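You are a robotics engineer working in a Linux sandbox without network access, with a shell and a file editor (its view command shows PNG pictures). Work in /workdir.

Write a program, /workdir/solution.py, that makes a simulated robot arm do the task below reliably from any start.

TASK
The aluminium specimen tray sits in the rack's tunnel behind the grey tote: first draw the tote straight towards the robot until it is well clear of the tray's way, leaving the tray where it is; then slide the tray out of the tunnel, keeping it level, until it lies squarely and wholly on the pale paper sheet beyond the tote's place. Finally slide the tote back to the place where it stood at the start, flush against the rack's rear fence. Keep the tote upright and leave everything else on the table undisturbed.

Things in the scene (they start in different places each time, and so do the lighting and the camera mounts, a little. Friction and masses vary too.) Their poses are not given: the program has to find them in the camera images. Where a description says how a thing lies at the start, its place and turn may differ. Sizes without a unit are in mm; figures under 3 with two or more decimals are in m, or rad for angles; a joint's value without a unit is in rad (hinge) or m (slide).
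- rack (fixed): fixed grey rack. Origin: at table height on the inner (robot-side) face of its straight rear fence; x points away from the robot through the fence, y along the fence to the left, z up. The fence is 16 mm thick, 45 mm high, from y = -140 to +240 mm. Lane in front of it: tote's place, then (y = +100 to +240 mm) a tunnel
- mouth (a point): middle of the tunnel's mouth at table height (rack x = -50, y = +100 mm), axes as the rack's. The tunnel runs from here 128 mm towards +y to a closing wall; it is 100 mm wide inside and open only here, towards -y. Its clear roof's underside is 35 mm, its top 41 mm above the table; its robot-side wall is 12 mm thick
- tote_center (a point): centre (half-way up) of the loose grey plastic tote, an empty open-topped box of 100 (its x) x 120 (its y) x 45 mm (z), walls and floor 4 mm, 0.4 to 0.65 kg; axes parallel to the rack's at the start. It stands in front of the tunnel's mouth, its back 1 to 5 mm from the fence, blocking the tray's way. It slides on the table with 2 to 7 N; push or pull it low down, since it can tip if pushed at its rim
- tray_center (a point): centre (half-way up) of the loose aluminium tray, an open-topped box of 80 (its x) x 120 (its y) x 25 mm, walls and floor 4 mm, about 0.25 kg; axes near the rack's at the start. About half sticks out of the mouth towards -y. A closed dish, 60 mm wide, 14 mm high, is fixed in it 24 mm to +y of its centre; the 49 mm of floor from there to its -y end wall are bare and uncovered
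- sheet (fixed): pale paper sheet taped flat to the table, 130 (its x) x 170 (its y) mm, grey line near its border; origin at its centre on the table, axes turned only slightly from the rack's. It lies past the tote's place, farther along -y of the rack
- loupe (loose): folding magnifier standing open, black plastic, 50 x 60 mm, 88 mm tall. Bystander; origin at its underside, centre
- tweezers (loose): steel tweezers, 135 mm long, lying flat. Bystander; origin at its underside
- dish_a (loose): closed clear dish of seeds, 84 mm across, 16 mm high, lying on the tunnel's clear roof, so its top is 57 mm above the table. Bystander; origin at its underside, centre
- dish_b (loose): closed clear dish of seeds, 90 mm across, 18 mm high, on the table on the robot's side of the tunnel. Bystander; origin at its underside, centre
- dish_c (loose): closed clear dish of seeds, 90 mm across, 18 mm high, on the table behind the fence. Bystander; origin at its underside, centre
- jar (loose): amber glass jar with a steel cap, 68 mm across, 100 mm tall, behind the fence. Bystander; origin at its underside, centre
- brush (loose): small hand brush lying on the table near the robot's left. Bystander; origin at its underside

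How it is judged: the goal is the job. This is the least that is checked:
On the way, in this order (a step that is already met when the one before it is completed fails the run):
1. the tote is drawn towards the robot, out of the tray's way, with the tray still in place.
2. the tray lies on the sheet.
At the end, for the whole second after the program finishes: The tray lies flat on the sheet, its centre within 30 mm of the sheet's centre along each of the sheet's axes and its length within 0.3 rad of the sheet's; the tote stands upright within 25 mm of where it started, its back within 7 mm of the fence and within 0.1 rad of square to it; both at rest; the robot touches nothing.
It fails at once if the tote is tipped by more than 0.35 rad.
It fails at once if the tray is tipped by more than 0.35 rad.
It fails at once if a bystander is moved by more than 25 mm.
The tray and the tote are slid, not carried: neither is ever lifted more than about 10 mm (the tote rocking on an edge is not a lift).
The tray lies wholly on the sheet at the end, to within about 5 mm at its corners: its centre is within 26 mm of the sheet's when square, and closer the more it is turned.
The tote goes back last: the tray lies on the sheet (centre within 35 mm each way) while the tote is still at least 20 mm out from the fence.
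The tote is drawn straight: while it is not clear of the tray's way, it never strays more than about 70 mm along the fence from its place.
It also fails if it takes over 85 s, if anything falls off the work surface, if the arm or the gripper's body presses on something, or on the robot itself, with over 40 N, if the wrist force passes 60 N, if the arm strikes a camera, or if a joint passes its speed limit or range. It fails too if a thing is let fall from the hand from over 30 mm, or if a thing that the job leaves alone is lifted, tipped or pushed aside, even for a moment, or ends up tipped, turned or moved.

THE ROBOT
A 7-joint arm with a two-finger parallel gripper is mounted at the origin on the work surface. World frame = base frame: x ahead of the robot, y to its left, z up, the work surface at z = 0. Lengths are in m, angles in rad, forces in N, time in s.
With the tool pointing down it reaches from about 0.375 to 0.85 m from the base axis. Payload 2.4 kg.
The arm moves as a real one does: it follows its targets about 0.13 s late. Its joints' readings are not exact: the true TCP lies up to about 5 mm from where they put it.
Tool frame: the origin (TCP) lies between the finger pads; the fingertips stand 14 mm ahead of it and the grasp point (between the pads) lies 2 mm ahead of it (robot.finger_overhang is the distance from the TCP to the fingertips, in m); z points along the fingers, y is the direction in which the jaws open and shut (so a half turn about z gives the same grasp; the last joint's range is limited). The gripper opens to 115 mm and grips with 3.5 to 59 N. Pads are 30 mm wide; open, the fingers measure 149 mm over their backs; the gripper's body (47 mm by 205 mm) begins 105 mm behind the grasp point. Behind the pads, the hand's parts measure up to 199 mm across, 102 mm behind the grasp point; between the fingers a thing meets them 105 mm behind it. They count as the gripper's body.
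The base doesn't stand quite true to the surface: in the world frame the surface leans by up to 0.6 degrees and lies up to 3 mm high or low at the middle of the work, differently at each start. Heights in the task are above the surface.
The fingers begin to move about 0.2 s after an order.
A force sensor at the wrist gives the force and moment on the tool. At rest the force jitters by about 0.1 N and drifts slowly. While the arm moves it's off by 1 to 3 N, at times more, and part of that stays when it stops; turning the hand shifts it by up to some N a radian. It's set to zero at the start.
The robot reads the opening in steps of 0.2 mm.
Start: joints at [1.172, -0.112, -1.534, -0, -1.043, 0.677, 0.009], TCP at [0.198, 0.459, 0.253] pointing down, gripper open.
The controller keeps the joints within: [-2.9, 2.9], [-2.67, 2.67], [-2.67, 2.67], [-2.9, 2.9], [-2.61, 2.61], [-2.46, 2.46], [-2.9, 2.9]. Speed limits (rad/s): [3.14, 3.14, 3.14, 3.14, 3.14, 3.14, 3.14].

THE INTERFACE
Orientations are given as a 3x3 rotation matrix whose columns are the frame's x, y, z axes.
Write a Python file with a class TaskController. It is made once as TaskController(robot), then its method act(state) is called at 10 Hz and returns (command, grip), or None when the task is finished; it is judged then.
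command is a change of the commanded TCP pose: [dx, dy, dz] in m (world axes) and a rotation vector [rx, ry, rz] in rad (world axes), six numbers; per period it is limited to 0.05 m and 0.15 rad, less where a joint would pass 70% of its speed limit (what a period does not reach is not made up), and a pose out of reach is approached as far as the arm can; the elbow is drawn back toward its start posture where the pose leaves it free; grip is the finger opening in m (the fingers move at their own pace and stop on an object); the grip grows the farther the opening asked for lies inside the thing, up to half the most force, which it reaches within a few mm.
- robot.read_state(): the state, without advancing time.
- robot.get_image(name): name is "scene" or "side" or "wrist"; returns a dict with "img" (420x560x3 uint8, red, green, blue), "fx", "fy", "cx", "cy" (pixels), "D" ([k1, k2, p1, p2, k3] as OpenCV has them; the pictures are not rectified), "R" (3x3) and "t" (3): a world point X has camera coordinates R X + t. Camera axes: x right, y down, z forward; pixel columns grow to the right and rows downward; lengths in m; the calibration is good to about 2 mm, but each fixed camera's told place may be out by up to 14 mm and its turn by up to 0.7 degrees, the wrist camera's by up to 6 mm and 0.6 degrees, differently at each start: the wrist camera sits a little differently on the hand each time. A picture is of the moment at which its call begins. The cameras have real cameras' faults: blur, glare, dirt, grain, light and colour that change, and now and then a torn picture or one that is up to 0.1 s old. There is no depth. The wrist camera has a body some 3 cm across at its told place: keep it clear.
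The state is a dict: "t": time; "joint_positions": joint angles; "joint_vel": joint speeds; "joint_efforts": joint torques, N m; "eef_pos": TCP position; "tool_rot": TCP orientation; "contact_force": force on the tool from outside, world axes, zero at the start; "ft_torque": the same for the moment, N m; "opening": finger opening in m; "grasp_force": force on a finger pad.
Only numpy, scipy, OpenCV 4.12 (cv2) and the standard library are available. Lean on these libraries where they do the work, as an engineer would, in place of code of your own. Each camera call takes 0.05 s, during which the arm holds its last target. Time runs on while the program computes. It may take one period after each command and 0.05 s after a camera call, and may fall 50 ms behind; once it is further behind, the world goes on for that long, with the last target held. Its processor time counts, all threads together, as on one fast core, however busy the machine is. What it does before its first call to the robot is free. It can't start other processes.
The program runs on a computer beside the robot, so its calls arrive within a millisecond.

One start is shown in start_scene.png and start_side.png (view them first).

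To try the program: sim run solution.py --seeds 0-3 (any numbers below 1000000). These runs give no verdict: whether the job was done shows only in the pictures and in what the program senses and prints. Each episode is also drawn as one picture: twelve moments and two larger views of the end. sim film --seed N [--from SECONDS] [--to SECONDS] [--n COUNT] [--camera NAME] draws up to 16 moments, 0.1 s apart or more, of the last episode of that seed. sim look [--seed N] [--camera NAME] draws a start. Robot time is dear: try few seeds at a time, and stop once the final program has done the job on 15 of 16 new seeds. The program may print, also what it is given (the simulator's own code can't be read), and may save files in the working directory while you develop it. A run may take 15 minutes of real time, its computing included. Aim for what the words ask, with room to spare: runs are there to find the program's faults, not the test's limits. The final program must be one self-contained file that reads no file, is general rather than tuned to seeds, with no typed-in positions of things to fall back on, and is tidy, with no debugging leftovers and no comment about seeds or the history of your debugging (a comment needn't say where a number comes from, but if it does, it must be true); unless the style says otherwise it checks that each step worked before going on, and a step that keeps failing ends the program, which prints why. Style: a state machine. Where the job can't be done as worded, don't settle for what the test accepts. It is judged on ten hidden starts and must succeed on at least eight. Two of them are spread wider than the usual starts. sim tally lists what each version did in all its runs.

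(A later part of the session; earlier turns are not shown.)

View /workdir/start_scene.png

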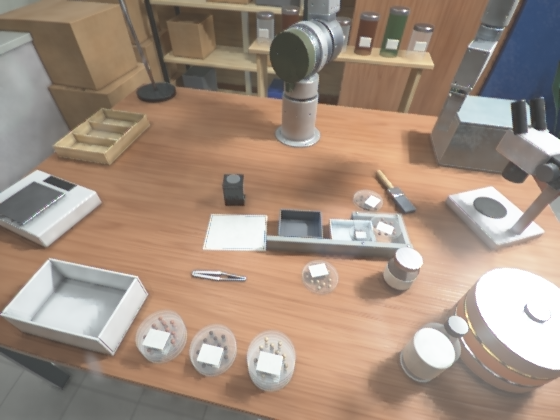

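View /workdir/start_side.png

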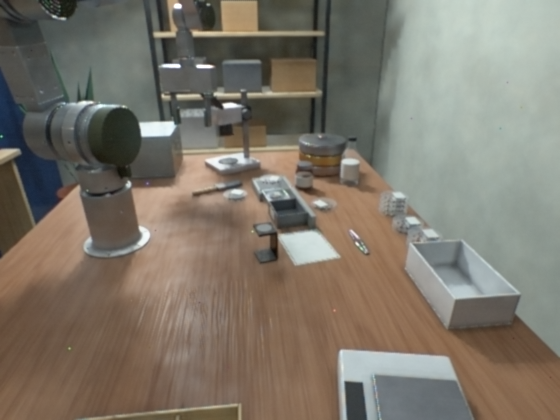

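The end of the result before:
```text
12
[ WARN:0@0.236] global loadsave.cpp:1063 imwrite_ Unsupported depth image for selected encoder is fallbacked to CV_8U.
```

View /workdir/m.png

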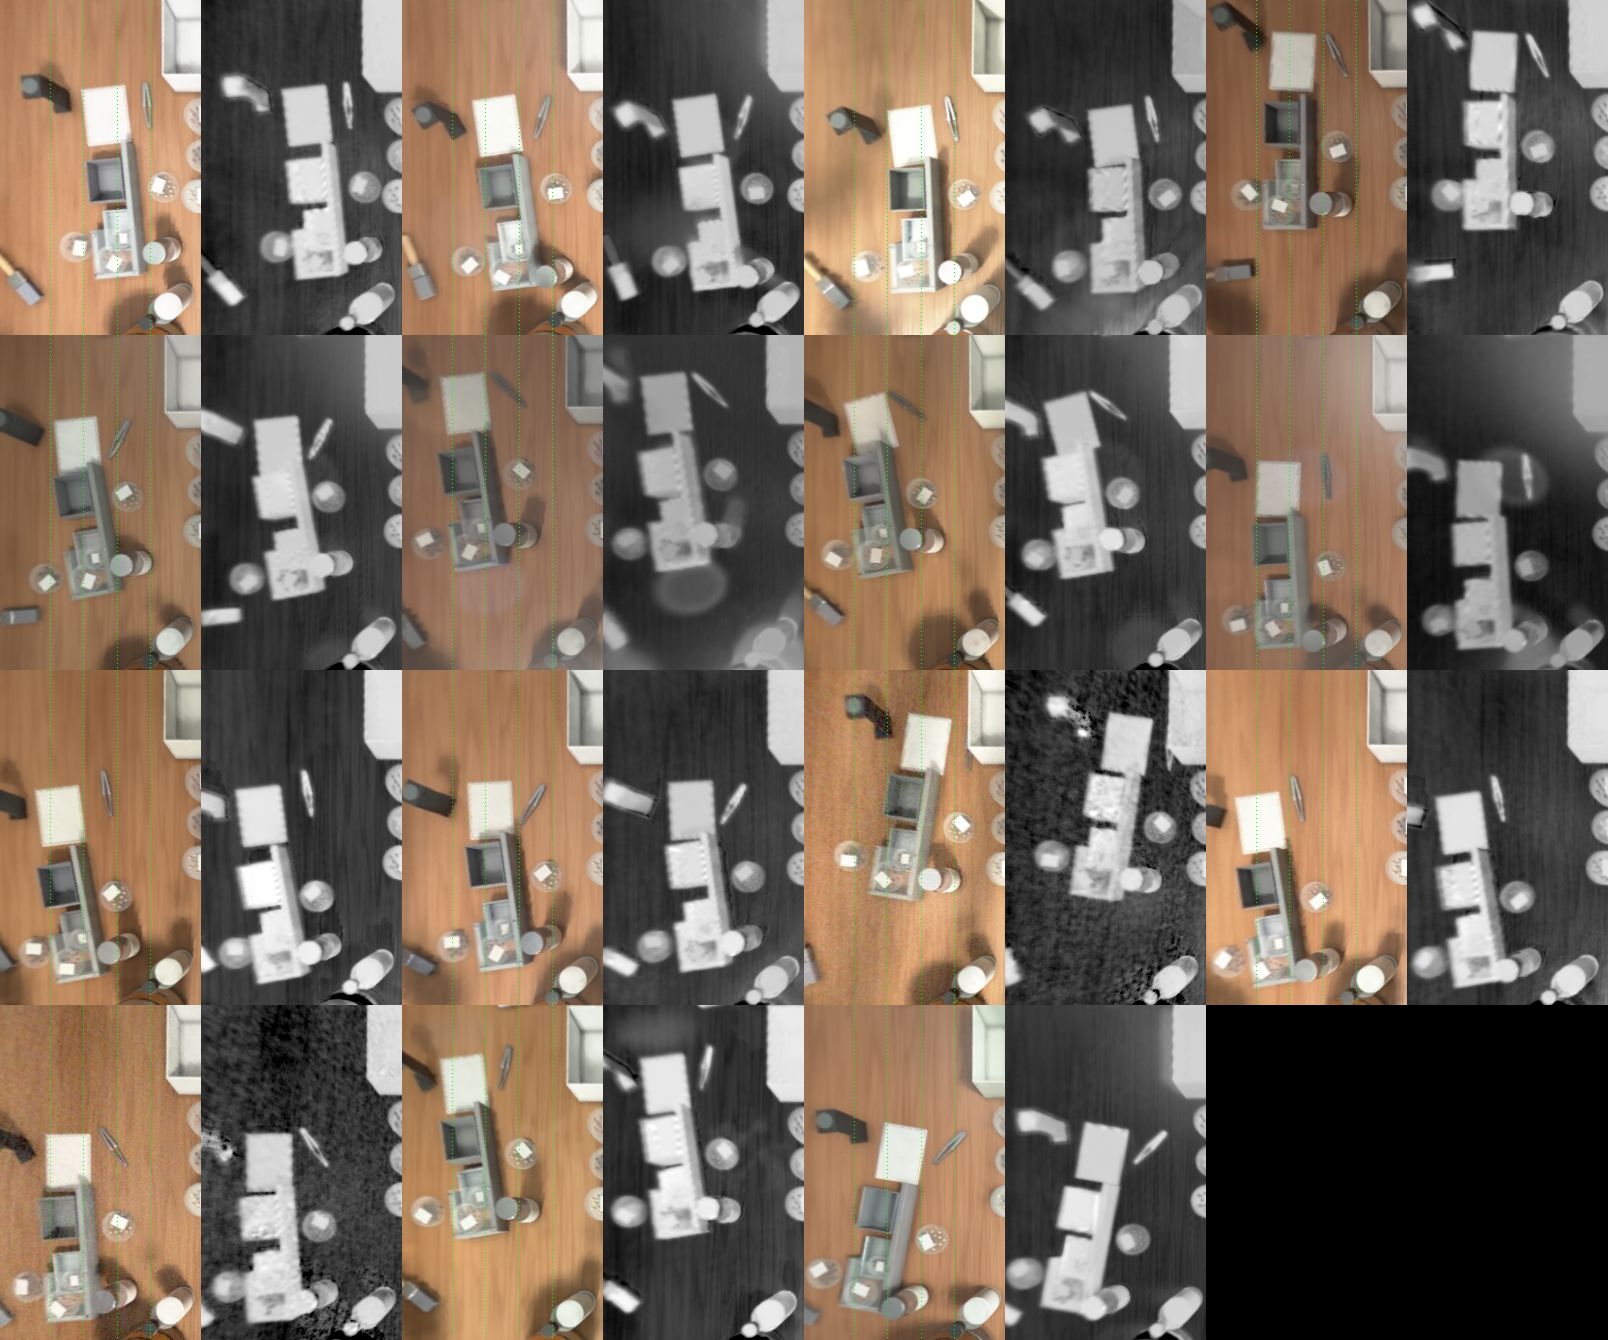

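```bash
cd /workdir; cat > solution.py <<'E'
"""Draw the tote aside, slide the specimen tray onto the sheet, slide the tote back.

The scene camera finds the lane roughly. The wrist camera, whose mount is calibrated on
the sheet, then measures the fence, the tote and the tray by matching their edges. Each
box is pinched low down by its -y wall and slid while pressed lightly onto the table.
Every slide is checked with the wrist camera before the next one begins.

Lengths are in m, angles in rad, forces in N and times in s.
"""
from collections import Counter, deque, namedtuple
from enum import Enum, auto
from itertools import product

import cv2
import numpy as np
from scipy.optimize import least_squares
from scipy.spatial.transform import Rotation

cv2.setNumThreads(1)

# A thing's top outline: half sizes along its x and y, height, and rim width if it is open.
Shape = namedtuple("Shape", "name half height wall")
SHEET = Shape("sheet", np.array([0.065, 0.085]), 0.0, 0.0)
FENCE = Shape("fence", np.array([0.008, 0.190]), 0.045, 0.0)
TOTE = Shape("tote", np.array([0.050, 0.060]), 0.045, 0.004)
TRAY = Shape("tray", np.array([0.040, 0.060]), 0.025, 0.004)
FENCE_IN_RACK = np.array([0.008, 0.050])
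MOUTH_IN_RACK = np.array([-0.050, 0.100])
LANE_WIDTH = 0.100


class StepFailed(Exception):
    """A step did not have its intended result."""


# ------------------------------------------------------------------------------ geometry

def turn(yaw):
    return Rotation.from_euler("z", yaw).as_matrix()


class Pose:
    """A place and a turn on the table."""

    def __init__(self, xy, yaw):
        self.xy = np.array(xy, float)
        self.yaw = float(yaw)
        self.axes = turn(yaw)[:2, :2]

    def moved(self, offset, yaw=0.0):
        """This pose shifted along its own axes and turned."""
        return Pose(self.xy + self.axes @ offset, self.yaw + yaw)

    def within(self, frame):
        """This pose as (x, y, yaw) in another pose's frame."""
        return np.append((self.xy - frame.xy) @ frame.axes, self.yaw - frame.yaw)


# -------------------------------------------------------------------------------- vision

class View:
    """The undistorted median of several pictures from a camera at rest."""

    def __init__(self, shots):
        shot = shots[-1]
        self.K = np.array([[shot["fx"], 0, shot["cx"]], [0, shot["fy"], shot["cy"]], [0, 0, 1]])
        self.R = np.array(shot["R"])
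        self.centre = -self.R.T @ shot["t"]
        raw = np.median([s["img"] for s in shots], axis=0).astype(np.float32)
        layers = cv2.undistort(np.dstack([raw, np.ones_like(raw[..., 0])]), self.K,
                               np.array(shot["D"]))
        self.valid = cv2.erode(np.float32(layers[..., 3] > 0.99), np.ones((7, 7)), borderValue=0)
        self.log_rgb = np.log(layers[..., :3] + 15)
        # Blue against red: low on the wooden table, high on grey and white things.
        self.greyness = self.log_rgb[..., 2] - self.log_rgb[..., 0]

    def mask_hand(self, state):
        """Leave out the pixels that the fingers and the gripper's body may cover."""
        inner, outer = state["opening"] / 2 - 0.007, state["opening"] / 2 + 0.024
        boxes = [((-0.022, 0.022), (side * inner, side * outer), (-0.100, 0.018))
                 for side in (-1, 1)]
        boxes.append(((-0.030, 0.030), (-0.105, 0.105), (-0.100,)))
        for box in boxes:
            corners = state["eef_pos"] + np.array(list(product(*box))) @ state["tool_rot"].T
            pixels = cv2.convertPointsFromHomogeneous((corners - self.centre) @ self.R.T @ self.K.T)
            cv2.fillConvexPoly(self.valid, cv2.convexHull(np.int32(pixels)), 0)

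    def plan(self, layer, pose, height, half, cell):
        """A layer as seen from above on a level plane; columns along pose x, rows along y."""
        cells = np.round(half / cell).astype(int)
        corner = np.append(pose.moved(-cells * cell).xy, height)
        basis = np.column_stack([turn(pose.yaw)[:, :2] * cell, corner - self.centre])
        return cv2.warpPerspective(layer, self.K @ self.R @ basis, tuple(2 * cells + 1),
                                   flags=cv2.INTER_LINEAR | cv2.WARP_INVERSE_MAP)


def best_match(score_map, guess, yaws, cell):
    """The best (score, pose) over score maps centred on the guess turned by each yaw."""
    matches = []
    for yaw in yaws:
        pose = guess.moved((0, 0), yaw)
        scores = score_map(pose)
        _, score, _, place = cv2.minMaxLoc(scores)
        matches.append((score, pose.moved((place - np.array(scores.shape[::-1]) // 2) * cell)))
    return max(matches, key=lambda match: match[0])


def find_sheet_roughly(view):
    """Search the work area for a pale rectangle with the grey rack on its +y side."""
    cell = 0.005
    work_area, reach = Pose((0.55, 0.0), 0.0), np.array([0.28, 0.45])
    half = np.array([0.120, 0.500])
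    x, y = np.meshgrid(*(np.linspace(-h, h, 2 * round(h / cell) + 1) for h in half))
    in_lane = (abs(x) <= SHEET.half[0]) & (y >= -SHEET.half[1])
    lane = np.float32(in_lane & (y <= SHEET.half[1] + 2 * FENCE.half[1]))
    border = 5
    sheet = np.pad(np.ones(2 * np.round(SHEET.half[::-1] / cell).astype(int) + 1, np.float32),
                   border)
    blue = cv2.extractChannel(view.log_rgb, 2)
    table = np.median(blue), np.median(view.greyness)

    def score_map(pose):
        pale = view.plan(blue - table[0], pose, 0.0, reach + SHEET.half + border * cell, cell)
        grey = view.plan(view.greyness - table[1], pose, 0.0, reach + half, cell)
        return np.minimum(cv2.matchTemplate(pale, sheet, cv2.TM_CCOEFF_NORMED),
                          1) * np.maximum(cv2.matchTemplate(grey, lane, cv2.TM_CCOEFF_NORMED), 0)

    score, pose = best_match(score_map, work_area, np.linspace(-0.7, 0.7, 29), cell)
    SCORES.append(("rough", score))
    if score < 0.3:
        raise StepFailed("the scene camera shows no sheet beside a rack")
    return pose


def edge_templates(shape, cell, border):
    """Pictures of the outline's edges that face along x and of those that face along y."""
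    centre = np.round(shape.half / cell).astype(int) + border
    templates = np.zeros((2, *(2 * centre[::-1] + 1)), np.float32)
    for inset, side in product({0.0, shape.wall}, (-1, 1)):
        x, y = np.round((shape.half - inset) / cell).astype(int)
        cv2.line(templates[0], centre + (side * x, -y), centre + (side * x, y), 1)
        cv2.line(templates[1], centre + (-x, side * y), centre + (x, side * y), 1)
    return templates / templates.sum()


def find(shape, views, guess, reach, yaw_reach):
    """The pose near the guess at which the shape's outline lies best on the views' edges."""
    cell, border, yaw_step = 0.001, 4, 0.003 / shape.half[1]
    templates = edge_templates(shape, cell, border)
    half = shape.half + reach + border * cell

    def score_map(pose):
        scores = 0
        for view in views:
            plan = view.plan(view.log_rgb, pose, shape.height, half, cell)
            valid = view.plan(view.valid, pose, shape.height, half, cell)
            for template, (dx, dy) in zip(templates, ((1, 0), (0, 1))):
                slope = cv2.blur(cv2.Sobel(plan, -1, dx, dy), (1 + 8 * dy, 1 + 8 * dx))
                slope = cv2.transform(abs(slope), np.full((1, 3), 1 / 3))
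                scores += cv2.matchTemplate(valid * slope / (slope + 0.4), template, cv2.TM_CCORR)
        return scores / len(views)

    steps = np.ceil(yaw_reach / yaw_step)
    _, pose = best_match(score_map, guess, np.arange(-steps, steps + 1) * yaw_step, cell)
    half = shape.half + (border + 3) * cell
    score, pose = best_match(score_map, pose, np.linspace(-yaw_step, yaw_step, 17), cell)
    SCORES.append((shape.name, score))
    if score < 0.0:
        raise StepFailed(f"the wrist camera does not show the {shape.name}")
    return pose


def sheet_border(view, sheet):
    """Points where wood meets paper, as (ray from the camera, outward normal on the sheet)."""
    cell, band, piece = 0.0005, 0.008, 0.005
    rays, normals = [], []
    for quarter in range(4):
        side = sheet.moved((0, 0), quarter * np.pi / 2)
        out, along = np.roll(SHEET.half, quarter)
        for y in np.arange(-along + 2 * piece, along - piece, 2 * piece):
            patch, half = side.moved((out, y)), np.array([band, piece])
            if view.plan(view.valid, patch, 0.0, half, cell).min() < 0.99:
                continue
            profile = view.plan(view.greyness, patch, 0.0, half, cell).mean(axis=0)
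            edge = patch.moved((np.argmin(np.gradient(profile)) * cell - band, 0))
            rays.append(np.append(edge.xy, 0.0) - view.centre)
            normals.append(turn(quarter * np.pi / 2)[:2, 0])
    if len(rays) < 20:
        raise StepFailed("too little of the sheet is in the wrist camera's view")
    return np.array(rays), np.array(normals)


def mount_correction(mount, tool_rot):
    """World shift and rotation of the wrist camera for a mount error given in tool axes."""
    return tool_rot @ mount[:3], Rotation.from_rotvec(tool_rot @ mount[3:]).as_matrix()


def calibrate_mount(views, tool_rots, rough_sheet):
    """Fit the wrist camera's mount error and the sheet's pose to views at different turns."""
    seen = [find(SHEET, [view], rough_sheet, (0.05, 0.05), 0.2) for view in views]
    borders = [sheet_border(view, sheet) for view, sheet in zip(views, seen)]
    edge_noise, mount_spread = 0.001, np.repeat([0.006, 0.010], 3)

    def residuals(p):
        mount, sheet = p[:6], Pose(p[6:8], p[8])
        parts = [mount / mount_spread]
        for view, tool_rot, (rays, normals) in zip(views, tool_rots, borders):
            shift, rotation = mount_correction(mount, tool_rot)
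            centre, rays = view.centre + shift, rays @ rotation.T
            points = (centre[:2] - centre[2] * rays[:, :2] / rays[:, 2:] - sheet.xy) @ sheet.axes
            parts.append(((points * normals).sum(axis=1) - abs(normals) @ SHEET.half) / edge_noise)
        return np.concatenate(parts)

    fit = least_squares(residuals, np.r_[np.zeros(6), seen[-1].xy, seen[-1].yaw],
                        loss="soft_l1", f_scale=0.5, x_scale=0.01)
    SCORES.append(("fit", np.median(abs(fit.fun))))
    if np.median(abs(fit.fun)) > 1 or np.any(abs(fit.x[:6]) > 3.5 * mount_spread):
        raise StepFailed("the wrist camera's views of the sheet do not agree")
    return fit.x[:6], Pose(fit.x[6:8], fit.x[8])
SCORES=[]
E
cat > t1.py <<'E'
from solution import *
import pickle,glob,time
np.set_printoptions(precision=4,suppress=True,linewidth=200)
def draw(img,v,shape,pose):
    for ins in {0,shape.wall}:
        P=np.array([np.append(pose.moved((shape.half-ins)*s).xy,shape.height) for s in ((1,1),(1,-1),(-1,-1),(-1,1))])
        q=(P-v.centre)@v.R.T@v.K.T; q=q[:,:2]/q[:,2:]
        for p in q: cv2.circle(img,np.int32(p*16),16,(0,255,0),-1,cv2.LINE_AA,4)
def im(v): return np.ascontiguousarray(np.uint8(np.clip((np.exp(v.log_rgb)-15)*(.6+.4*v.valid[...,None]),0,255))[...,::-1])
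if __name__=='__main__':
  I=[];J=[]
  for f in sorted(glob.glob('d/p*')):
    o=pickle.load(open(f,'rb')); t=time.time(); SCORES.clear()
    v=View([o['scene']]*3); t1=time.time(); s=find_sheet_roughly(v)
    a=im(v); draw(a,v,SHEET,s); I.append(a[130:300,130:440])
    print(s.xy,round(s.yaw,2),t1-t,time.time()-t1)
    if 'w' in o:
        V=[View([c]) for c in o['w']]
        for v,c in zip(V,o['w']): v.mask_hand(c['st'])
        k=[0,4] if s.xy[1]>-.2 else [2,2]
        t=time.time()
        m,sh=calibrate_mount([V[i] for i in k],[o['w'][i]['st']['tool_rot'] for i in k],s); print(m,sh.within(s),time.time()-t)
        for v,c in zip(V,o['w']):
            d,R=mount_correction(m,c['st']['tool_rot']); v.centre+=d; v.R=v.R@R.T
        W=V[:2] if k[0]==0 else [V[0],V[2]]
        fe=find(FENCE,W,sh.moved(SHEET.half+(0,.19)),(.04,.05),.2); rack=fe.moved(-FENCE_IN_RACK)
        to=find(TOTE,W,rack.moved((-.053,-.04)),(.012,.05),.1)
        tr=find(TRAY,W,rack.moved(MOUTH_IN_RACK),(.015,.04),.15)
        print(rack.xy,rack.yaw,sh.within(rack),to.within(rack),tr.within(rack),time.time()-t)
        for i in (0,1,4):
            a=im(V[i])
            for S,p in ((SHEET,sh),(FENCE,fe),(TOTE,to),(TRAY,tr)): draw(a,V[i],S,p)
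            J.append(a)
    print([(a,round(float(b),2)) for a,b in SCORES])
  cv2.imwrite('m.png',np.vstack([np.hstack(I[i:i+5]) for i in range(0,15,5)]))
  cv2.imwrite('m0.png',np.vstack([np.hstack(J[i:i+3]) for i in range(0,9,3)]))
E
python3 t1.py
```

View /workdir/m.png

View /workdir/m0.png

```text
[ 0.5671 -0.1543] -0.15 0.020895957946777344 0.04802298545837402
[('rough', 0.62)]
[ 0.5363 -0.1243] -0.15 0.01360464096069336 0.046475887298583984
[('rough', 0.7)]
[ 0.5752 -0.0964] -0.05 0.014217376708984375 0.047220468521118164
[('rough', 0.65)]
[ 0.505 -0.315] 0.0 0.013443231582641602 0.046372413635253906
[('rough', 0.42)]
[ 0.4786 -0.1713] -0.15 0.012709617614746094 0.04632759094238281
[('rough', 0.64)]
[ 0.4394 -0.2968] -0.15 0.012657880783081055 0.04630136489868164
[('rough', 0.63)]
[ 0.4476 -0.2424] -0.15 0.012835979461669922 0.04737377166748047
[('rough', 0.58)]
[ 0.4679 -0.0409] -0.05 0.012356996536254883 0.04407215118408203
[('rough', 0.64)]
[ 0.4281 -0.0631] -0.1 0.012406110763549805 0.04486799240112305
[('rough', 0.72)]
[ 0.5117 -0.0816] -0.1 0.01199483871459961 0.04819226264953613
[('rough', 0.65)]
[ 0.6164 -0.2773] 0.2 0.013278722763061523 0.0476384162902832
[('rough', 0.49)]
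[ 0.4117 -0.0448] -0.15 0.013354301452636719 0.04715585708618164
[('rough', 0.73)]
[ 0.4534 -0.0302] -0.05 0.013570547103881836 0.04830288887023926
[ 0.0052  0.0031 -0.0005  0.0024 -0.0017  0.0002] [0.0071 0.0104 0.0285] 0.2019948959350586
[0.5276 0.1504] -0.09450731272039149 [-0.0503 -0.1761  0.073 ] [-0.051  -0.011   0.0062] [-0.055   0.114   0.0312] 0.5155701637268066
[('rough', 0.7), ('sheet', 0.65), ('sheet', 0.68), ('fit', 0.28), ('fence', 0.38), ('tote', 0.43), ('tray', 0.28)]
[ 0.4333 -0.2706] -0.15 0.014293670654296875 0.04688262939453125
Traceback (most recent call last):
  File "/workdir/t1.py", line 22, in <module>
    m,sh=calibrate_mount([V[i] for i in k],[o['w'][i]['st']['tool_rot'] for i in k],s); print(m,sh.within(s),time.time()-t)
         ~~~~~~~~~~~~~~~^^^^^^^^^^^^^^^^^^^^^^^^^^^^^^^^^^^^^^^^^^^^^^^^^^^^^^^^^^^^^^
  File "/workdir/solution.py", line 201, in calibrate_mount
    borders = [sheet_border(view, sheet) for view, sheet in zip(views, seen)]
               ~~~~~~~~~~~~^^^^^^^^^^^^^
  File "/workdir/solution.py", line 189, in sheet_border
    raise StepFailed("too little of the sheet is in the wrist camera's view")
solution.StepFailed: too little of the sheet is in the wrist camera's view
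```

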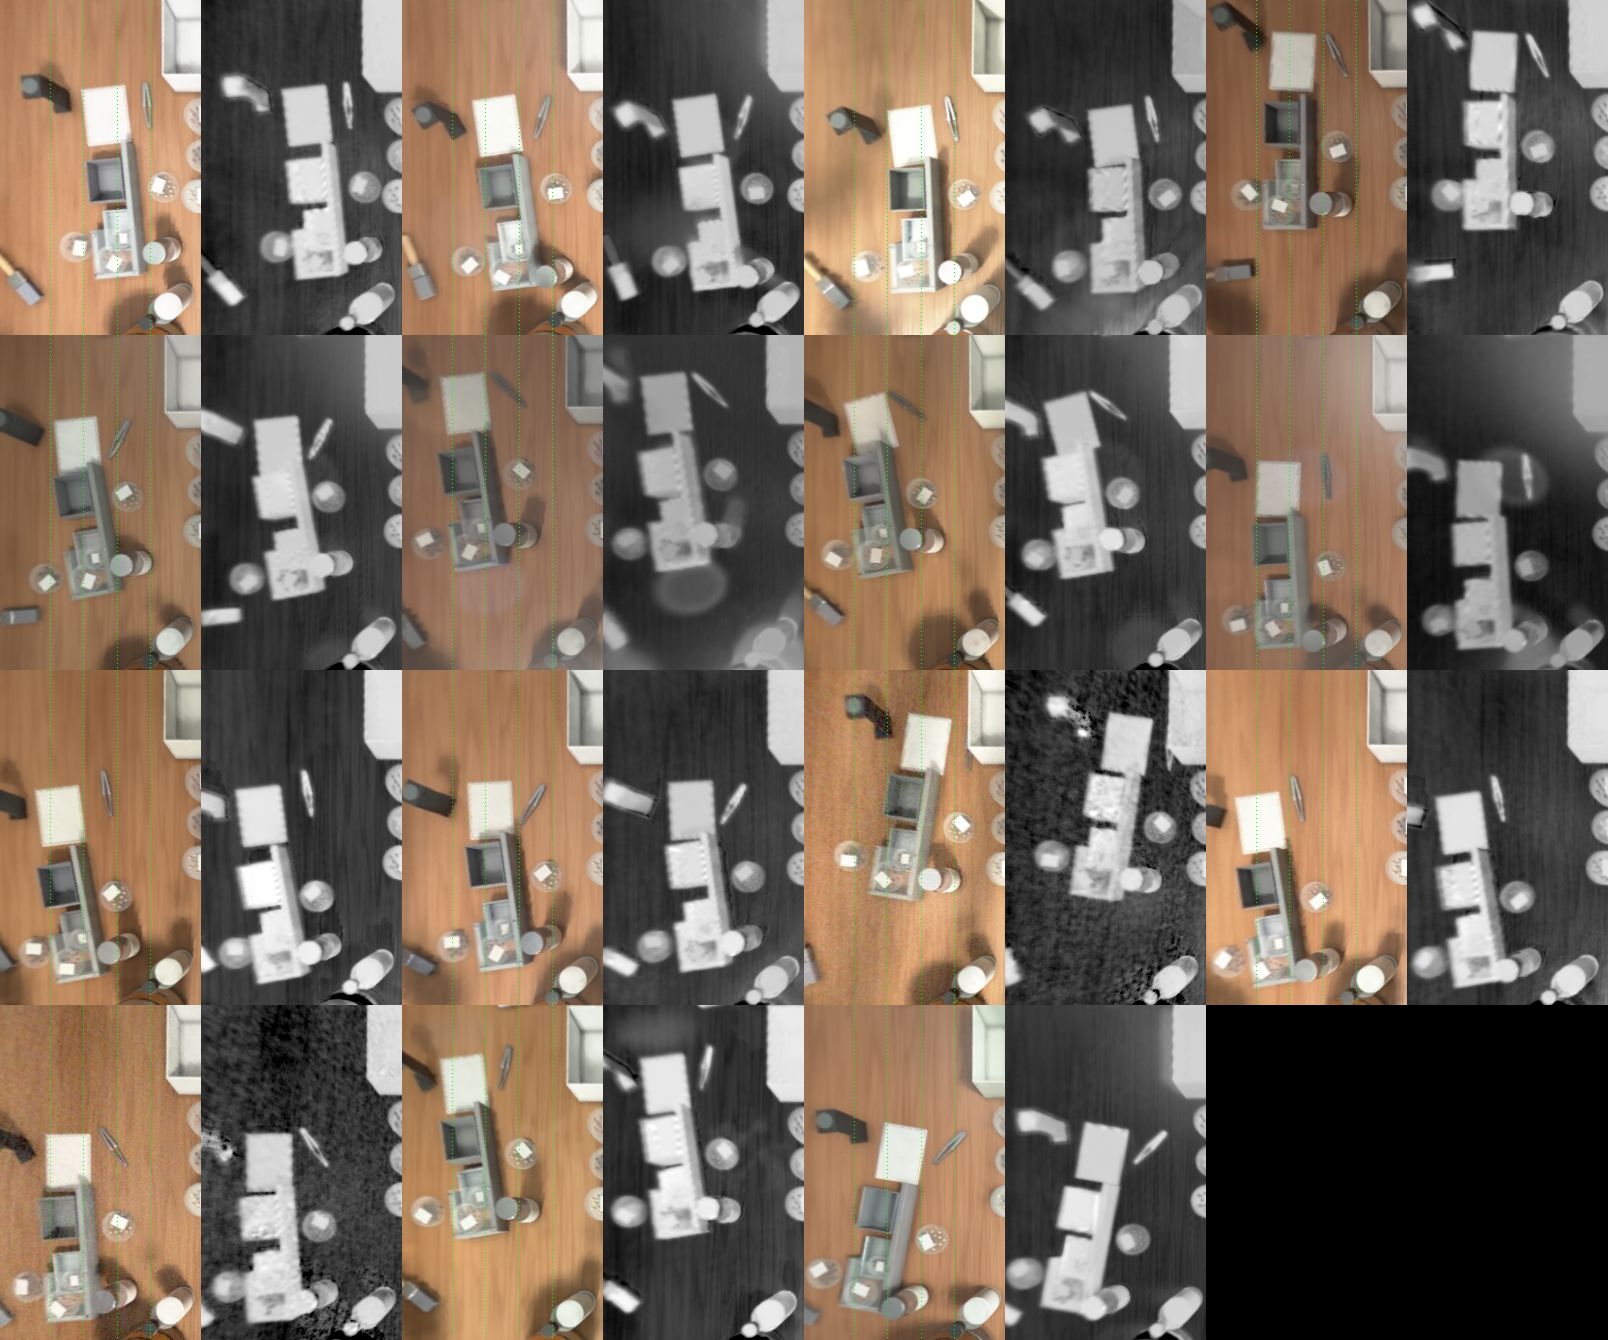

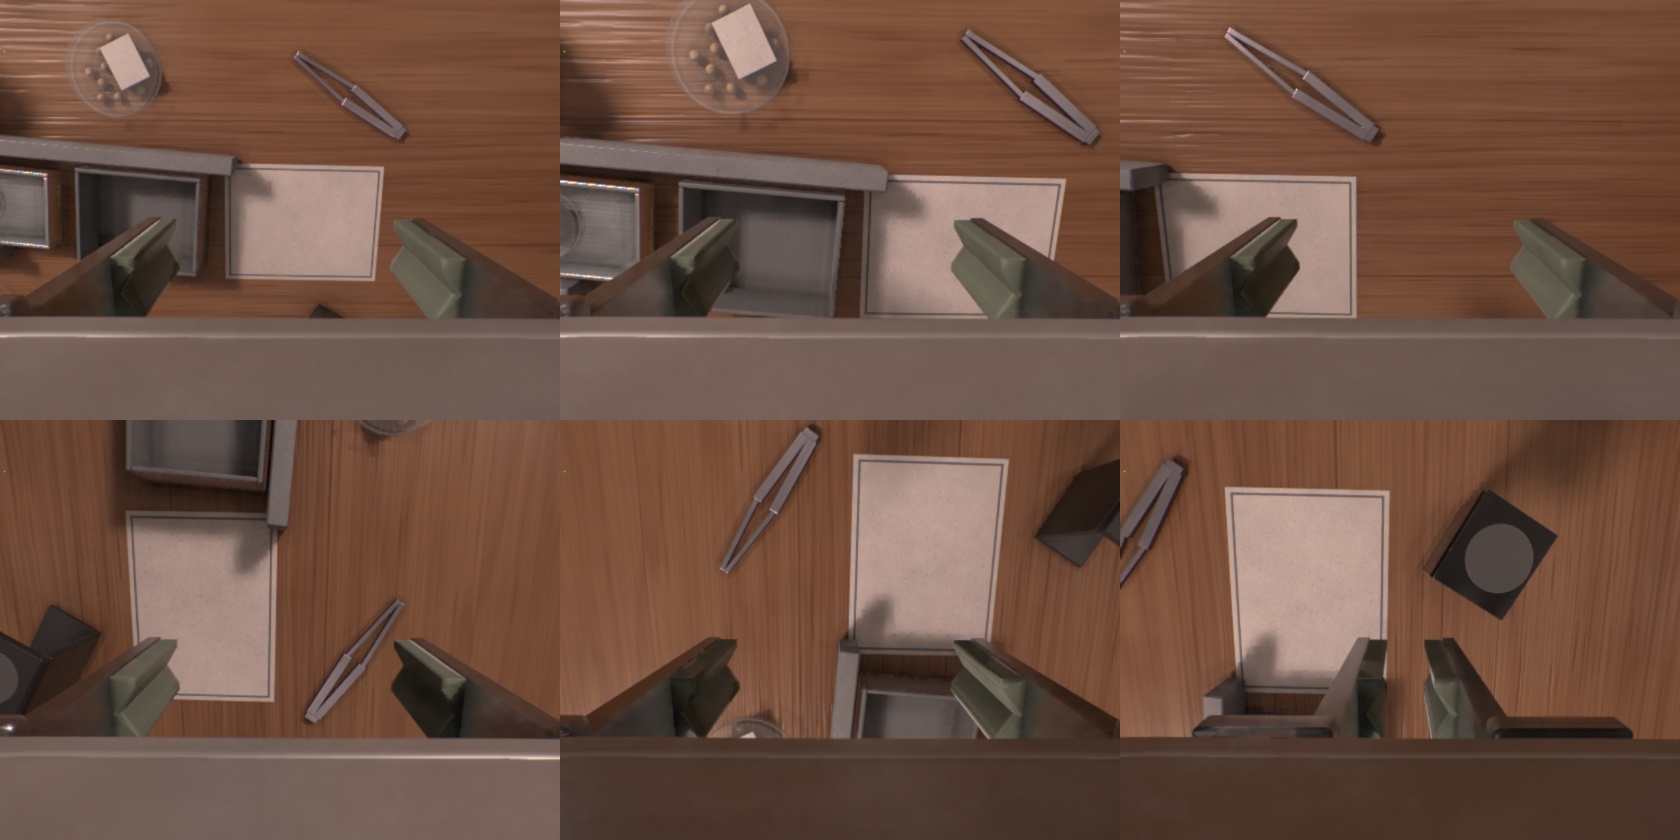

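```bash
cd /workdir; python3 - <<'E'
s=open('solution.py').read()
s=s.replace("return templates / templates.sum()","return [template / template.sum() for template in templates]")
s=s.replace('''        scores = 0
        for view in views:''','''        strength, seen = [0, 0], [0, 0]
        for view in views:''')
a=s.index("            for template, (dx, dy) in zip"); b=s.index("    steps = np.ceil")
s=s[:a]+'''            for axis, template in enumerate(templates):
                dx, dy = 1 - axis, axis
                slope = cv2.blur(cv2.Sobel(plan, -1, dx, dy), (1 + 8 * dy, 1 + 8 * dx))
                slope = cv2.transform(abs(slope), np.full((1, 3), 1 / 3))
                edges = valid * slope / (slope + 0.4)
                strength[axis] += cv2.matchTemplate(edges, template, cv2.TM_CCORR)
                seen[axis] += cv2.matchTemplate(valid, template, cv2.TM_CCORR)
        return np.mean(strength / np.maximum(seen, 0.4 * len(views)), axis=0)

'''+s[b:]
s=s.replace('''        return np.minimum(cv2.matchTemplate(pale, sheet, cv2.TM_CCOEFF_NORMED),
                          1) * np.maximum(cv2.matchTemplate(grey, lane, cv2.TM_CCOEFF_NORMED), 0)
''','''        return (cv2.matchTemplate(pale, sheet, cv2.TM_CCOEFF_NORMED)
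                * cv2.matchTemplate(grey, lane, cv2.TM_CCOEFF_NORMED).clip(0))
''')
s=s.replace('''LANE_WIDTH = 0.100
''','''LANE_WIDTH = 0.100

PERIOD = 0.1
TIME_LIMIT = 85.0
MAX_TRIES = 3

LOOK_HEIGHT = 0.200         # TCP height for pictures
HOVER_HEIGHT = 0.130        # TCP height at which the fingertips clear every bystander
FREE_SPEED = 0.25
SLIDE_SPEED = 0.06
TOUCH_SPEED = 0.006
TURN_SPEED = 0.9

WIDE_OPEN = 0.115
STRADDLE_OPENING = 0.022    # opening with one finger on each side of a wall
TIP_CLEARANCE = 0.003       # fingertip above a box's floor while pinching its wall
DRAWN_GAP = 0.145           # fence to the back of the drawn tote

TOUCH_FORCE = 3.0
PRESS_FORCE = 2.0           # keeps a sliding box on the table
JAM_FORCE = 25.0
''')
s=s.replace("SCORES=[]\n",'''

# -------------------------------------------------------------------------------- motion

class Arm:
    """Motions of the downward-pointing hand. Each is a generator of per-period commands."""

    DOWN = np.diag([-1.0, 1.0, -1.0])   # at yaw 0: jaws along y, camera on the far side

    def __init__(self):
        self.state = None
        self.position = None    # commanded TCP pose
        self.rotation = None
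        self.grip = WIDE_OPEN
        self.forces = deque(maxlen=3)
        self.force_bias = np.zeros(3)

    def sense(self, state):
        self.state = state
        self.forces.append(state["contact_force"])

    @property
    def force(self):
        return self.forces[-1] - self.force_bias

    @property
    def pose(self):
        return Pose(self.position[:2], np.arctan2(-self.rotation[0, 1], self.rotation[1, 1]))

    def step(self, shift, rotvec=(0.0, 0.0, 0.0)):
        self.position = self.position + shift
        self.rotation = Rotation.from_rotvec(rotvec).as_matrix() @ self.rotation
        return np.concatenate([shift, rotvec])

    def wait(self, seconds):
        for _ in range(round(seconds / PERIOD)):
            yield np.zeros(6)

    def settle(self, seconds=0.6):
        """Come to rest touching nothing; adopt the measured pose and zero the force."""
        yield from self.wait(seconds)
        self.position, self.rotation = self.state["eef_pos"], self.state["tool_rot"]
        self.force_bias = np.mean(self.forces, axis=0)

    def line(self, pose, height, speed):
        """The (shift, rotation) steps of a straight move that starts and stops smoothly."""
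        shift = np.append(pose.xy, height) - self.position
        rotvec = Rotation.from_matrix(turn(pose.yaw) @ self.DOWN @ self.rotation.T).as_rotvec()
        seconds = 0.3 + max(np.linalg.norm(shift) / speed, np.linalg.norm(rotvec) / TURN_SPEED)
        u = np.linspace(0, 1, round(seconds / PERIOD) + 1)
        return [(share * shift, share * rotvec) for share in np.diff(u * u * (3 - 2 * u))]

    def move(self, pose, height, speed=FREE_SPEED):
        for shift, rotvec in self.line(pose, height, speed):
            yield self.step(shift, rotvec)

    def pinch(self, shape, box):
        """Straddle the box's -y wall, feel for its floor and close just above that."""
        hand, floor = hand_on(shape, box), shape.wall + self.overhang
        self.grip = STRADDLE_OPENING
        yield from self.move(hand, HOVER_HEIGHT)
        yield from self.move(hand, shape.height + self.overhang + 0.012)
        yield from self.settle()
        for shift, rotvec in self.line(hand, floor + 0.009, SLIDE_SPEED / 2):
            if self.force[2] > 2 * TOUCH_FORCE:
                raise StepFailed(f"a finger met something above the {shape.name}'s floor")
            yield self.step(shift, rotvec)
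        while self.force[2] < TOUCH_FORCE:
            if self.position[2] < floor - 0.015:
                raise StepFailed(f"no floor was felt in the {shape.name}")
            yield self.step((0, 0, -TOUCH_SPEED * PERIOD))
        yield from self.move(hand, self.state["eef_pos"][2] + TIP_CLEARANCE)
        yield from self.settle(0.5)
        self.grip = 0.0
        yield from self.wait(0.8)
        self.check_hold(shape)

    def check_hold(self, shape):
        if abs(self.state["opening"] - shape.wall) > 0.003 or self.state["grasp_force"] < 5:
            raise StepFailed(f"the fingers do not hold the {shape.name}'s wall")
        if np.linalg.norm(self.force) > JAM_FORCE:
            raise StepFailed(f"the {shape.name} is jammed")

    def press(self):
        """The small vertical shift that keeps the held box lightly on the uneven table."""
        return np.array([0, 0, np.clip(0.00003 * (self.force[2] - PRESS_FORCE), -0.0005, 0.0005)])

    def slide(self, shape, goal):
        """Slide the held box in a straight line to the goal pose."""
        for shift, rotvec in self.line(hand_on(shape, goal), self.position[2], SLIDE_SPEED):
            self.check_hold(shape)
            yield self.step(shift + self.press(), rotvec)

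    def slide_to_stop(self, shape, direction, limit):
        """Creep on until the resistance rises well above the sliding friction."""
        creep = np.append(direction, 0.0) * TOUCH_SPEED * PERIOD
        resistance = []
        for _ in range(round(limit / TOUCH_SPEED / PERIOD)):
            self.check_hold(shape)
            resistance.append(-self.force[:2] @ direction)
            if resistance[-1] > np.median(resistance[:7]) + 2 * TOUCH_FORCE:
                yield self.step(-2 * creep)
                return
            yield self.step(creep + self.press())
        raise StepFailed(f"the {shape.name} met no stop")

    def let_go(self):
        """Free the wall and rise straight up."""
        yield from self.wait(0.2)
        self.grip = max(self.grip, STRADDLE_OPENING)
        yield from self.wait(0.6)
        yield from self.move(self.pose, max(self.position[2], HOVER_HEIGHT), FREE_SPEED / 2)


def hand_on(shape, box):
    """The hand's pose when it pinches the middle of a box's -y wall."""
    return box.moved((0, shape.wall / 2 - shape.half[1]))


def extent(shape, yaw):
    """Half sizes of the shape along the axes of a frame from which it is turned by yaw."""
    return abs(turn(yaw)[:2, :2]) @ shape.half


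# ------------------------------------------------------------------------- state machine

class State(Enum):
    SURVEY = auto()
    DRAW_TOTE = auto()
    CHECK_DRAWN = auto()
    SLIDE_TRAY = auto()
    CHECK_TRAY = auto()
    RETURN_TOTE = auto()
    CHECK_RETURNED = auto()
    DONE = auto()
    FAILED = auto()


class TaskController:
    def __init__(self, robot):
        self.robot = robot
        self.arm = Arm(robot.finger_overhang)
        self.mount = np.zeros(6)
        self.rack = self.sheet = self.tote = self.tray = None
        self.tote_start = self.tray_start = None
        # state: (action, next state if it worked, next state if it did not)
        self.transitions = {
            State.SURVEY: (self.survey, State.DRAW_TOTE, State.SURVEY),
            State.DRAW_TOTE: (self.draw_tote, State.CHECK_DRAWN, State.CHECK_DRAWN),
            State.CHECK_DRAWN: (self.check_drawn, State.SLIDE_TRAY, State.DRAW_TOTE),
            State.SLIDE_TRAY: (self.slide_tray, State.CHECK_TRAY, State.CHECK_TRAY),
            State.CHECK_TRAY: (self.check_tray, State.RETURN_TOTE, State.SLIDE_TRAY),
            State.RETURN_TOTE: (self.return_tote, State.CHECK_RETURNED, State.CHECK_RETURNED),
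            State.CHECK_RETURNED: (self.check_returned, State.DONE, State.RETURN_TOTE),
        }
        self.state = State.SURVEY
        self.commands = self.run()

    def act(self, state):
        self.arm.sense(state)
        command = next(self.commands, None)
        return None if command is None else (command, self.arm.grip)

    def run(self):
        failures = Counter()
        while self.state in self.transitions:
            action, on_success, on_failure = self.transitions[self.state]
            try:
                yield from action()
                self.state = on_success
            except StepFailed as reason:
                print(f"{self.state.name} failed: {reason}")
                yield from self.arm.let_go()
                failures[self.state] += 1
                if failures[self.state] >= MAX_TRIES or self.arm.state["t"] > LAST_RETRY_TIME:
                    print(f"Giving up, with no tries or time left: {reason}")
                    self.state = State.FAILED
                elif not isinstance(reason, NotSeen):
                    self.state = on_failure
        if self.state is State.DONE:
            print("Done: the tray is on the sheet and the tote is back against the fence.")

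    # Looking

    def view(self, camera):
        return View([self.robot.get_image(camera) for _ in range(3)])

    def look(self, pose):
        """A wrist view with the pose in the part of the picture that the fingers leave free."""
        self.arm.grip = WIDE_OPEN
        yield from self.arm.move(pose.moved((-LOOK_AHEAD, 0)), LOOK_HEIGHT)
        yield from self.arm.settle()
        view = self.view("wrist")
        view.mask_hand(self.arm.state)
        view.correct_mount(self.mount)
        return view

    # States

    def survey(self):
        yield from self.arm.settle()
        rough = find_sheet_roughly(self.view("scene"))
        self.mount = np.zeros(6)
        across = yield from self.look(rough.moved((0, LOOK_AHEAD / 2), np.pi / 2))
        along = yield from self.look(rough.moved((0, SHEET.half[1] / 2)))
        self.mount, self.sheet = calibrate_mount([across, along], rough)
        for view in (across, along):
            view.correct_mount(self.mount)
        fence = self.sheet.moved((LANE_WIDTH / 2, SHEET.half[1] + FENCE.half[1]))
        lane = yield from self.look(fence.moved((-LANE_WIDTH / 2, -TOTE.half[1] / 2)))
        views = [along, lane]
        self.rack = find(FENCE, views, fence, (0.06, 0.07), 0.2).moved(-FENCE_IN_RACK)
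        self.tray = find(TRAY, [lane], self.rack.moved(MOUTH_IN_RACK), (0.012, 0.03), 0.15)
        before_tray = self.tray.within(self.rack)[1] - TRAY.half[1] - TOTE.half[1]
        self.tote = find(TOTE, views, self.rack.moved((-TOTE.half[0] - 0.003, before_tray - 0.035)),
                         (0.006, 0.035), 0.05)
        self.tote_start, self.tray_start = self.tote, self.tray

    def tote_place(self, gap):
        """The tote's pose, square to the fence and straight out from its starting place."""
        return self.rack.moved((-gap - TOTE.half[0], self.tote_start.within(self.rack)[1]))

    def draw_tote(self):
        yield from self.arm.pinch(TOTE, self.tote)
        try:
            yield from self.arm.slide(TOTE, self.tote_place(DRAWN_GAP))
        finally:
            self.tote = self.arm.held(TOTE)
        yield from self.arm.let_go()

    def check_drawn(self):
        view = yield from self.look(self.tote_place(DRAWN_GAP / 3).moved((0, 0.02)))
        self.tote = find(TOTE, [view], self.tote, *RECHECK)
        self.tray = find(TRAY, [view], self.tray, *RECHECK)
        x, _, yaw = self.tote.within(self.rack)
        if x + extent(TOTE, yaw)[0] > -LANE_WIDTH - 0.025:
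            raise StepFailed("the tote is not well clear of the tray's way")
        if np.linalg.norm(self.tray.xy - self.tray_start.xy) > 0.010:
            raise StepFailed("the tray did not stay in its place")

    def slide_tray(self):
        # Keep off the fence all the way; the sheet's own turn is taken up at the end.
        _, start_y, _ = self.tray.within(self.rack)
        x, y, yaw = self.sheet.within(self.rack)
        goal = self.rack.moved((min(x, -extent(TRAY, yaw)[0] - FENCE_CLEARANCE), y), yaw)
        yield from self.arm.pinch(TRAY, self.tray)
        try:
            if start_y > 0:
                yield from self.arm.slide(TRAY, self.rack.moved((MOUTH_IN_RACK[0], 0)))
            yield from self.arm.slide(TRAY, goal)
        finally:
            self.tray = self.arm.held(TRAY)
        yield from self.arm.let_go()

    def check_tray(self):
        view = yield from self.look(self.tray)
        self.check_on_sheet(view)

    def check_on_sheet(self, view):
        self.tray = find(TRAY, [view], self.tray, *RECHECK)
        x, y, yaw = self.tray.within(self.sheet)
        margin = SHEET.half - np.abs([x, y]) - extent(TRAY, yaw)
        if margin.min() < 0.005 or abs(yaw) > 0.1:
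            raise StepFailed("the tray does not lie squarely and wholly on the sheet")

    def return_tote(self):
        yield from self.arm.pinch(TOTE, self.tote)
        try:
            yield from self.arm.slide(TOTE, self.tote_place(0.008))
            yield from self.arm.slide_to_stop(TOTE, self.rack.axes[:, 0], 0.020)
        finally:
            self.tote = self.arm.held(TOTE)
        yield from self.arm.let_go()

    def check_returned(self):
        view = yield from self.look(hand_on(TOTE, self.tote))
        self.tote = find(TOTE, [view], self.tote, *RECHECK)
        x, y, yaw = self.tote.within(self.tote_place(0.0))
        if x < -0.004 or abs(y) > 0.012 or abs(yaw) > 0.05:
            raise StepFailed("the tote is not flush with the fence at its starting place")
        self.check_on_sheet(view)
SCORES=[]
''')
s=s.replace('''    def __init__(self):
        self.state = None
''','''    def __init__(self, overhang):
        self.overhang = overhang
        self.state = None
''')
s=s.replace('''    def check_hold(self''','''    def held(self, shape):
        """The pose of the box in the hand."""
        return self.pose.moved((0, shape.half[1] - shape.wall / 2))

    def check_hold(self''')
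s=s.replace("TIME_LIMIT = 85.0\n","LAST_RETRY_TIME = 72.0\n")
s=s.replace("HOVER_HEIGHT = 0.130 ","LOOK_AHEAD = 0.055          # from the TCP to the place looked at\nRECHECK = (0.025, 0.025), 0.2   # how far a thing is sought from where it should be\nHOVER_HEIGHT = 0.130 ")
s=s.replace("DRAWN_GAP = 0.145 ","FENCE_CLEARANCE = 0.005     # least gap between the sliding tray and the fence\nDRAWN_GAP = 0.145 ")
s=s.replace('''intended result."""
''','''intended result."""


class NotSeen(StepFailed):
    """A thing could not be made out, so the remedy is to look again."""
''')
s=s.replace('raise StepFailed(f"the wrist camera does not','raise NotSeen(f"the wrist camera does not').replace('raise StepFailed("the scene','raise NotSeen("the scene').replace('raise StepFailed("too little','raise NotSeen("too little').replace('raise StepFailed("the wrist','raise NotSeen("the wrist')
s=s.replace('''        inner, outer = state[''','''        self.tool_rot = state["tool_rot"]
        inner, outer = state[''')
# mount error in camera axes, so no tool rotation is needed
s=s.replace('''        self.tool_rot = state["tool_rot"]\n''','')
a=s.index("def mount_correction"); b=s.index("def calibrate_mount")
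s=s[:a]+s[b:]
s=s.replace("def calibrate_mount(views, tool_rots, rough_sheet)","def calibrate_mount(views, rough_sheet)")
s=s.replace('''for view, tool_rot, (rays, normals) in zip(views, tool_rots, borders):
            shift, rotation = mount_correction(mount, tool_rot)''','''for view, (rays, normals) in zip(views, borders):
            shift, rotation = view.mount_in_world(mount)''')
s=s.replace('''    def plan(self''','''    def mount_in_world(self, mount):
        """World shift and rotation for a mount error (shift, rotation vector) in camera axes."""
        return mount[:3] @ self.R, Rotation.from_rotvec(mount[3:] @ self.R).as_matrix()

    def correct_mount(self, mount):
        shift, rotation = self.mount_in_world(mount)
        self.centre, self.R = self.centre + shift, self.R @ rotation.T

    def plan(self''')
open('solution.py','w').write(s)
E
cat > tail.py <<'E'

import pickle
np.set_printoptions(precision=4,suppress=True,linewidth=200)
_Base=TaskController
_find=find; FINDS=[]; _bm=best_match; LAST=[0]
def best_match(*a):
    r=_bm(*a); LAST[0]=r[0]; return r
def find(shape,views,guess,*a):
    try: p=_find(shape,views,guess,*a)
    except StepFailed:
        print('   nofind',shape.name,LAST[0]); p=None; raise
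    finally:
        q=p or guess
        FINDS.append((shape.name,[(v.id,v.R,v.centre) for v in views],(guess.xy,guess.yaw),a,(q.xy,q.yaw),LAST[0]))
    return p
class TaskController(_Base):
    def __init__(s,r):
        super().__init__(r); s.log=[]; s.views=[]; s.last=s.state; s.nf=0
    def view(s,c):
        v=super().view(c); v.id=len(s.views); s.views.append(v); return v
    def act(s,st):
        r=super().act(st); a=s.arm
        s.log.append((st,s.state.name,a.position,a.force,a.grip))
        if s.state!=s.last:
            if s.last.name[:3] in('SUR','CHE') and s.tote:
                print(f"{st['t']:.1f}",s.last.name,'tote',s.tote.within(s.rack),'tray',s.tray.within(s.rack),'tray/sheet',s.tray.within(s.sheet),[(f[0],round(f[-1],2)) for f in FINDS[s.nf:]]); s.nf=len(FINDS)
                if s.last.name=='SURVEY': print('   rack',s.rack.xy,round(s.rack.yaw,3),'sheet',s.sheet.within(s.rack),'mount',s.mount)
            s.last=s.state
        if r is None:
            name=f'd/r_{int(s.views[0].log_rgb.sum())}.pkl'; print(name)
            pickle.dump(dict(log=s.log,finds=FINDS,views=[dict(K=v.K,R=v.R,centre=v.centre,valid=np.uint8(v.valid),img=np.uint8(np.exp(v.log_rgb)-14.5)) for v in s.views]),open(name,'wb'))
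        return r
E
cat > show.py <<'E'
from solution import *
import pickle,sys
np.set_printoptions(precision=4,suppress=True,linewidth=220)
SH={s.name:s for s in (SHEET,FENCE,TOTE,TRAY)}
def overlays(o):
    I=[np.ascontiguousarray(np.uint8(v['img'][...,::-1]*(.6+.4*v['valid'][...,None]))) for v in o['views']]
    for n,vs,g,a,p,sc in o['finds']:
        sh=SH[n];pose=Pose(*p)
        for i,R,c in vs:
            P=np.array([np.append(pose.moved(sh.half*s).xy,sh.height) for s in ((1,1),(1,-1),(-1,-1),(-1,1))])
            q=(P-c)@R.T@o['views'][i]['K'].T; q=q[:,:2]/q[:,2:]
            for x in q: cv2.circle(I[i],np.int32(x*16),24,(0,255,0),-1,cv2.LINE_AA,4)
    return I
if __name__=='__main__':
    I=sum([overlays(pickle.load(open(f,'rb')))[1:] for f in sys.argv[1:]],[]); I=[i[:360] for i in I]
    I+=[I[0]*0]*(-len(I)%3)
    cv2.imwrite('m.png',np.vstack([np.hstack(I[i:i+3]) for i in range(0,len(I),3)]))
E
cat > log.py <<'E'
import pickle,sys,numpy as np
np.set_printoptions(precision=1,suppress=True,linewidth=220,floatmode='fixed',sign=' ')
o=pickle.load(open(sys.argv[1],'rb')); a,b,k=float(sys.argv[2]),float(sys.argv[3]),int(sys.argv[4])
for st,n,p,f,g in o['log'][::k]:
    if a<=st['t']<=b and p is not None and p[2]<.075: print(f"{st['t']:.1f}",n[:6],st['eef_pos']*1e3,(p-st['eef_pos'])*1e3,'F',f,f"Mz {st['ft_torque'][2]:.2f} op {st['opening']*1e3:.1f} gf {st['grasp_force']:.1f}")
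E
cat solution.py tail.py > dev.py; sim run dev.py --seeds 1
```

```text
seed 1: ran (39.65 s, 1.55 s of it while the program computed)
  peaks (forces smoothed over 0.04 s; joint_speed as a share of its limit): {'wrist_N': 30.78, 'joint_speed': 0.4}
  printed:
    9.2 SURVEY tote [-0.0423  0.0041  0.    ] tray [-0.0612  0.1245  0.05  ] tray/sheet [-0.0235  0.3856  0.0204] [('sheet', 0.75), ('sheet', 0.75), ('fence', 0.62), ('tray', 0.35), ('tote', 0.35)]
       rack [0.5229 0.2038] 0.145 sheet [-0.0264 -0.2602  0.0296] mount [ 0.0035 -0.0041  0.0041  0.0007  0.004   0.0007]
    DRAW_TOTE failed: the fingers do not hold the tote's wall
    CHECK_DRAWN failed: the tote is not well clear of the tray's way
    21.9 CHECK_DRAWN tote [-0.0227  0.0331  0.0312] tray [-0.0452  0.1243  0.0437] tray/sheet [-0.0074  0.3849  0.0141] [('tote', 0.42), ('tray', 0.35)]
    DRAW_TOTE failed: a finger met something above the tote's floor
    CHECK_DRAWN failed: the tote is not well clear of the tray's way
    29.4 CHECK_DRAWN tote [-0.0232  0.0501  0.0312] tray [-0.0452  0.1243  0.0437] tray/sheet [-0.0074  0.3849  0.0141] [('tote', 0.64), ('tray', 0.35)]
    DRAW_TOTE failed: the fingers do not hold the tote's wall
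    Giving up, with no tries or time left: the fingers do not hold the tote's wall
    d/r_3439782.pkl
seed 1 drawn, picture: /workdir/pics/film_17_1.png
1 run
```

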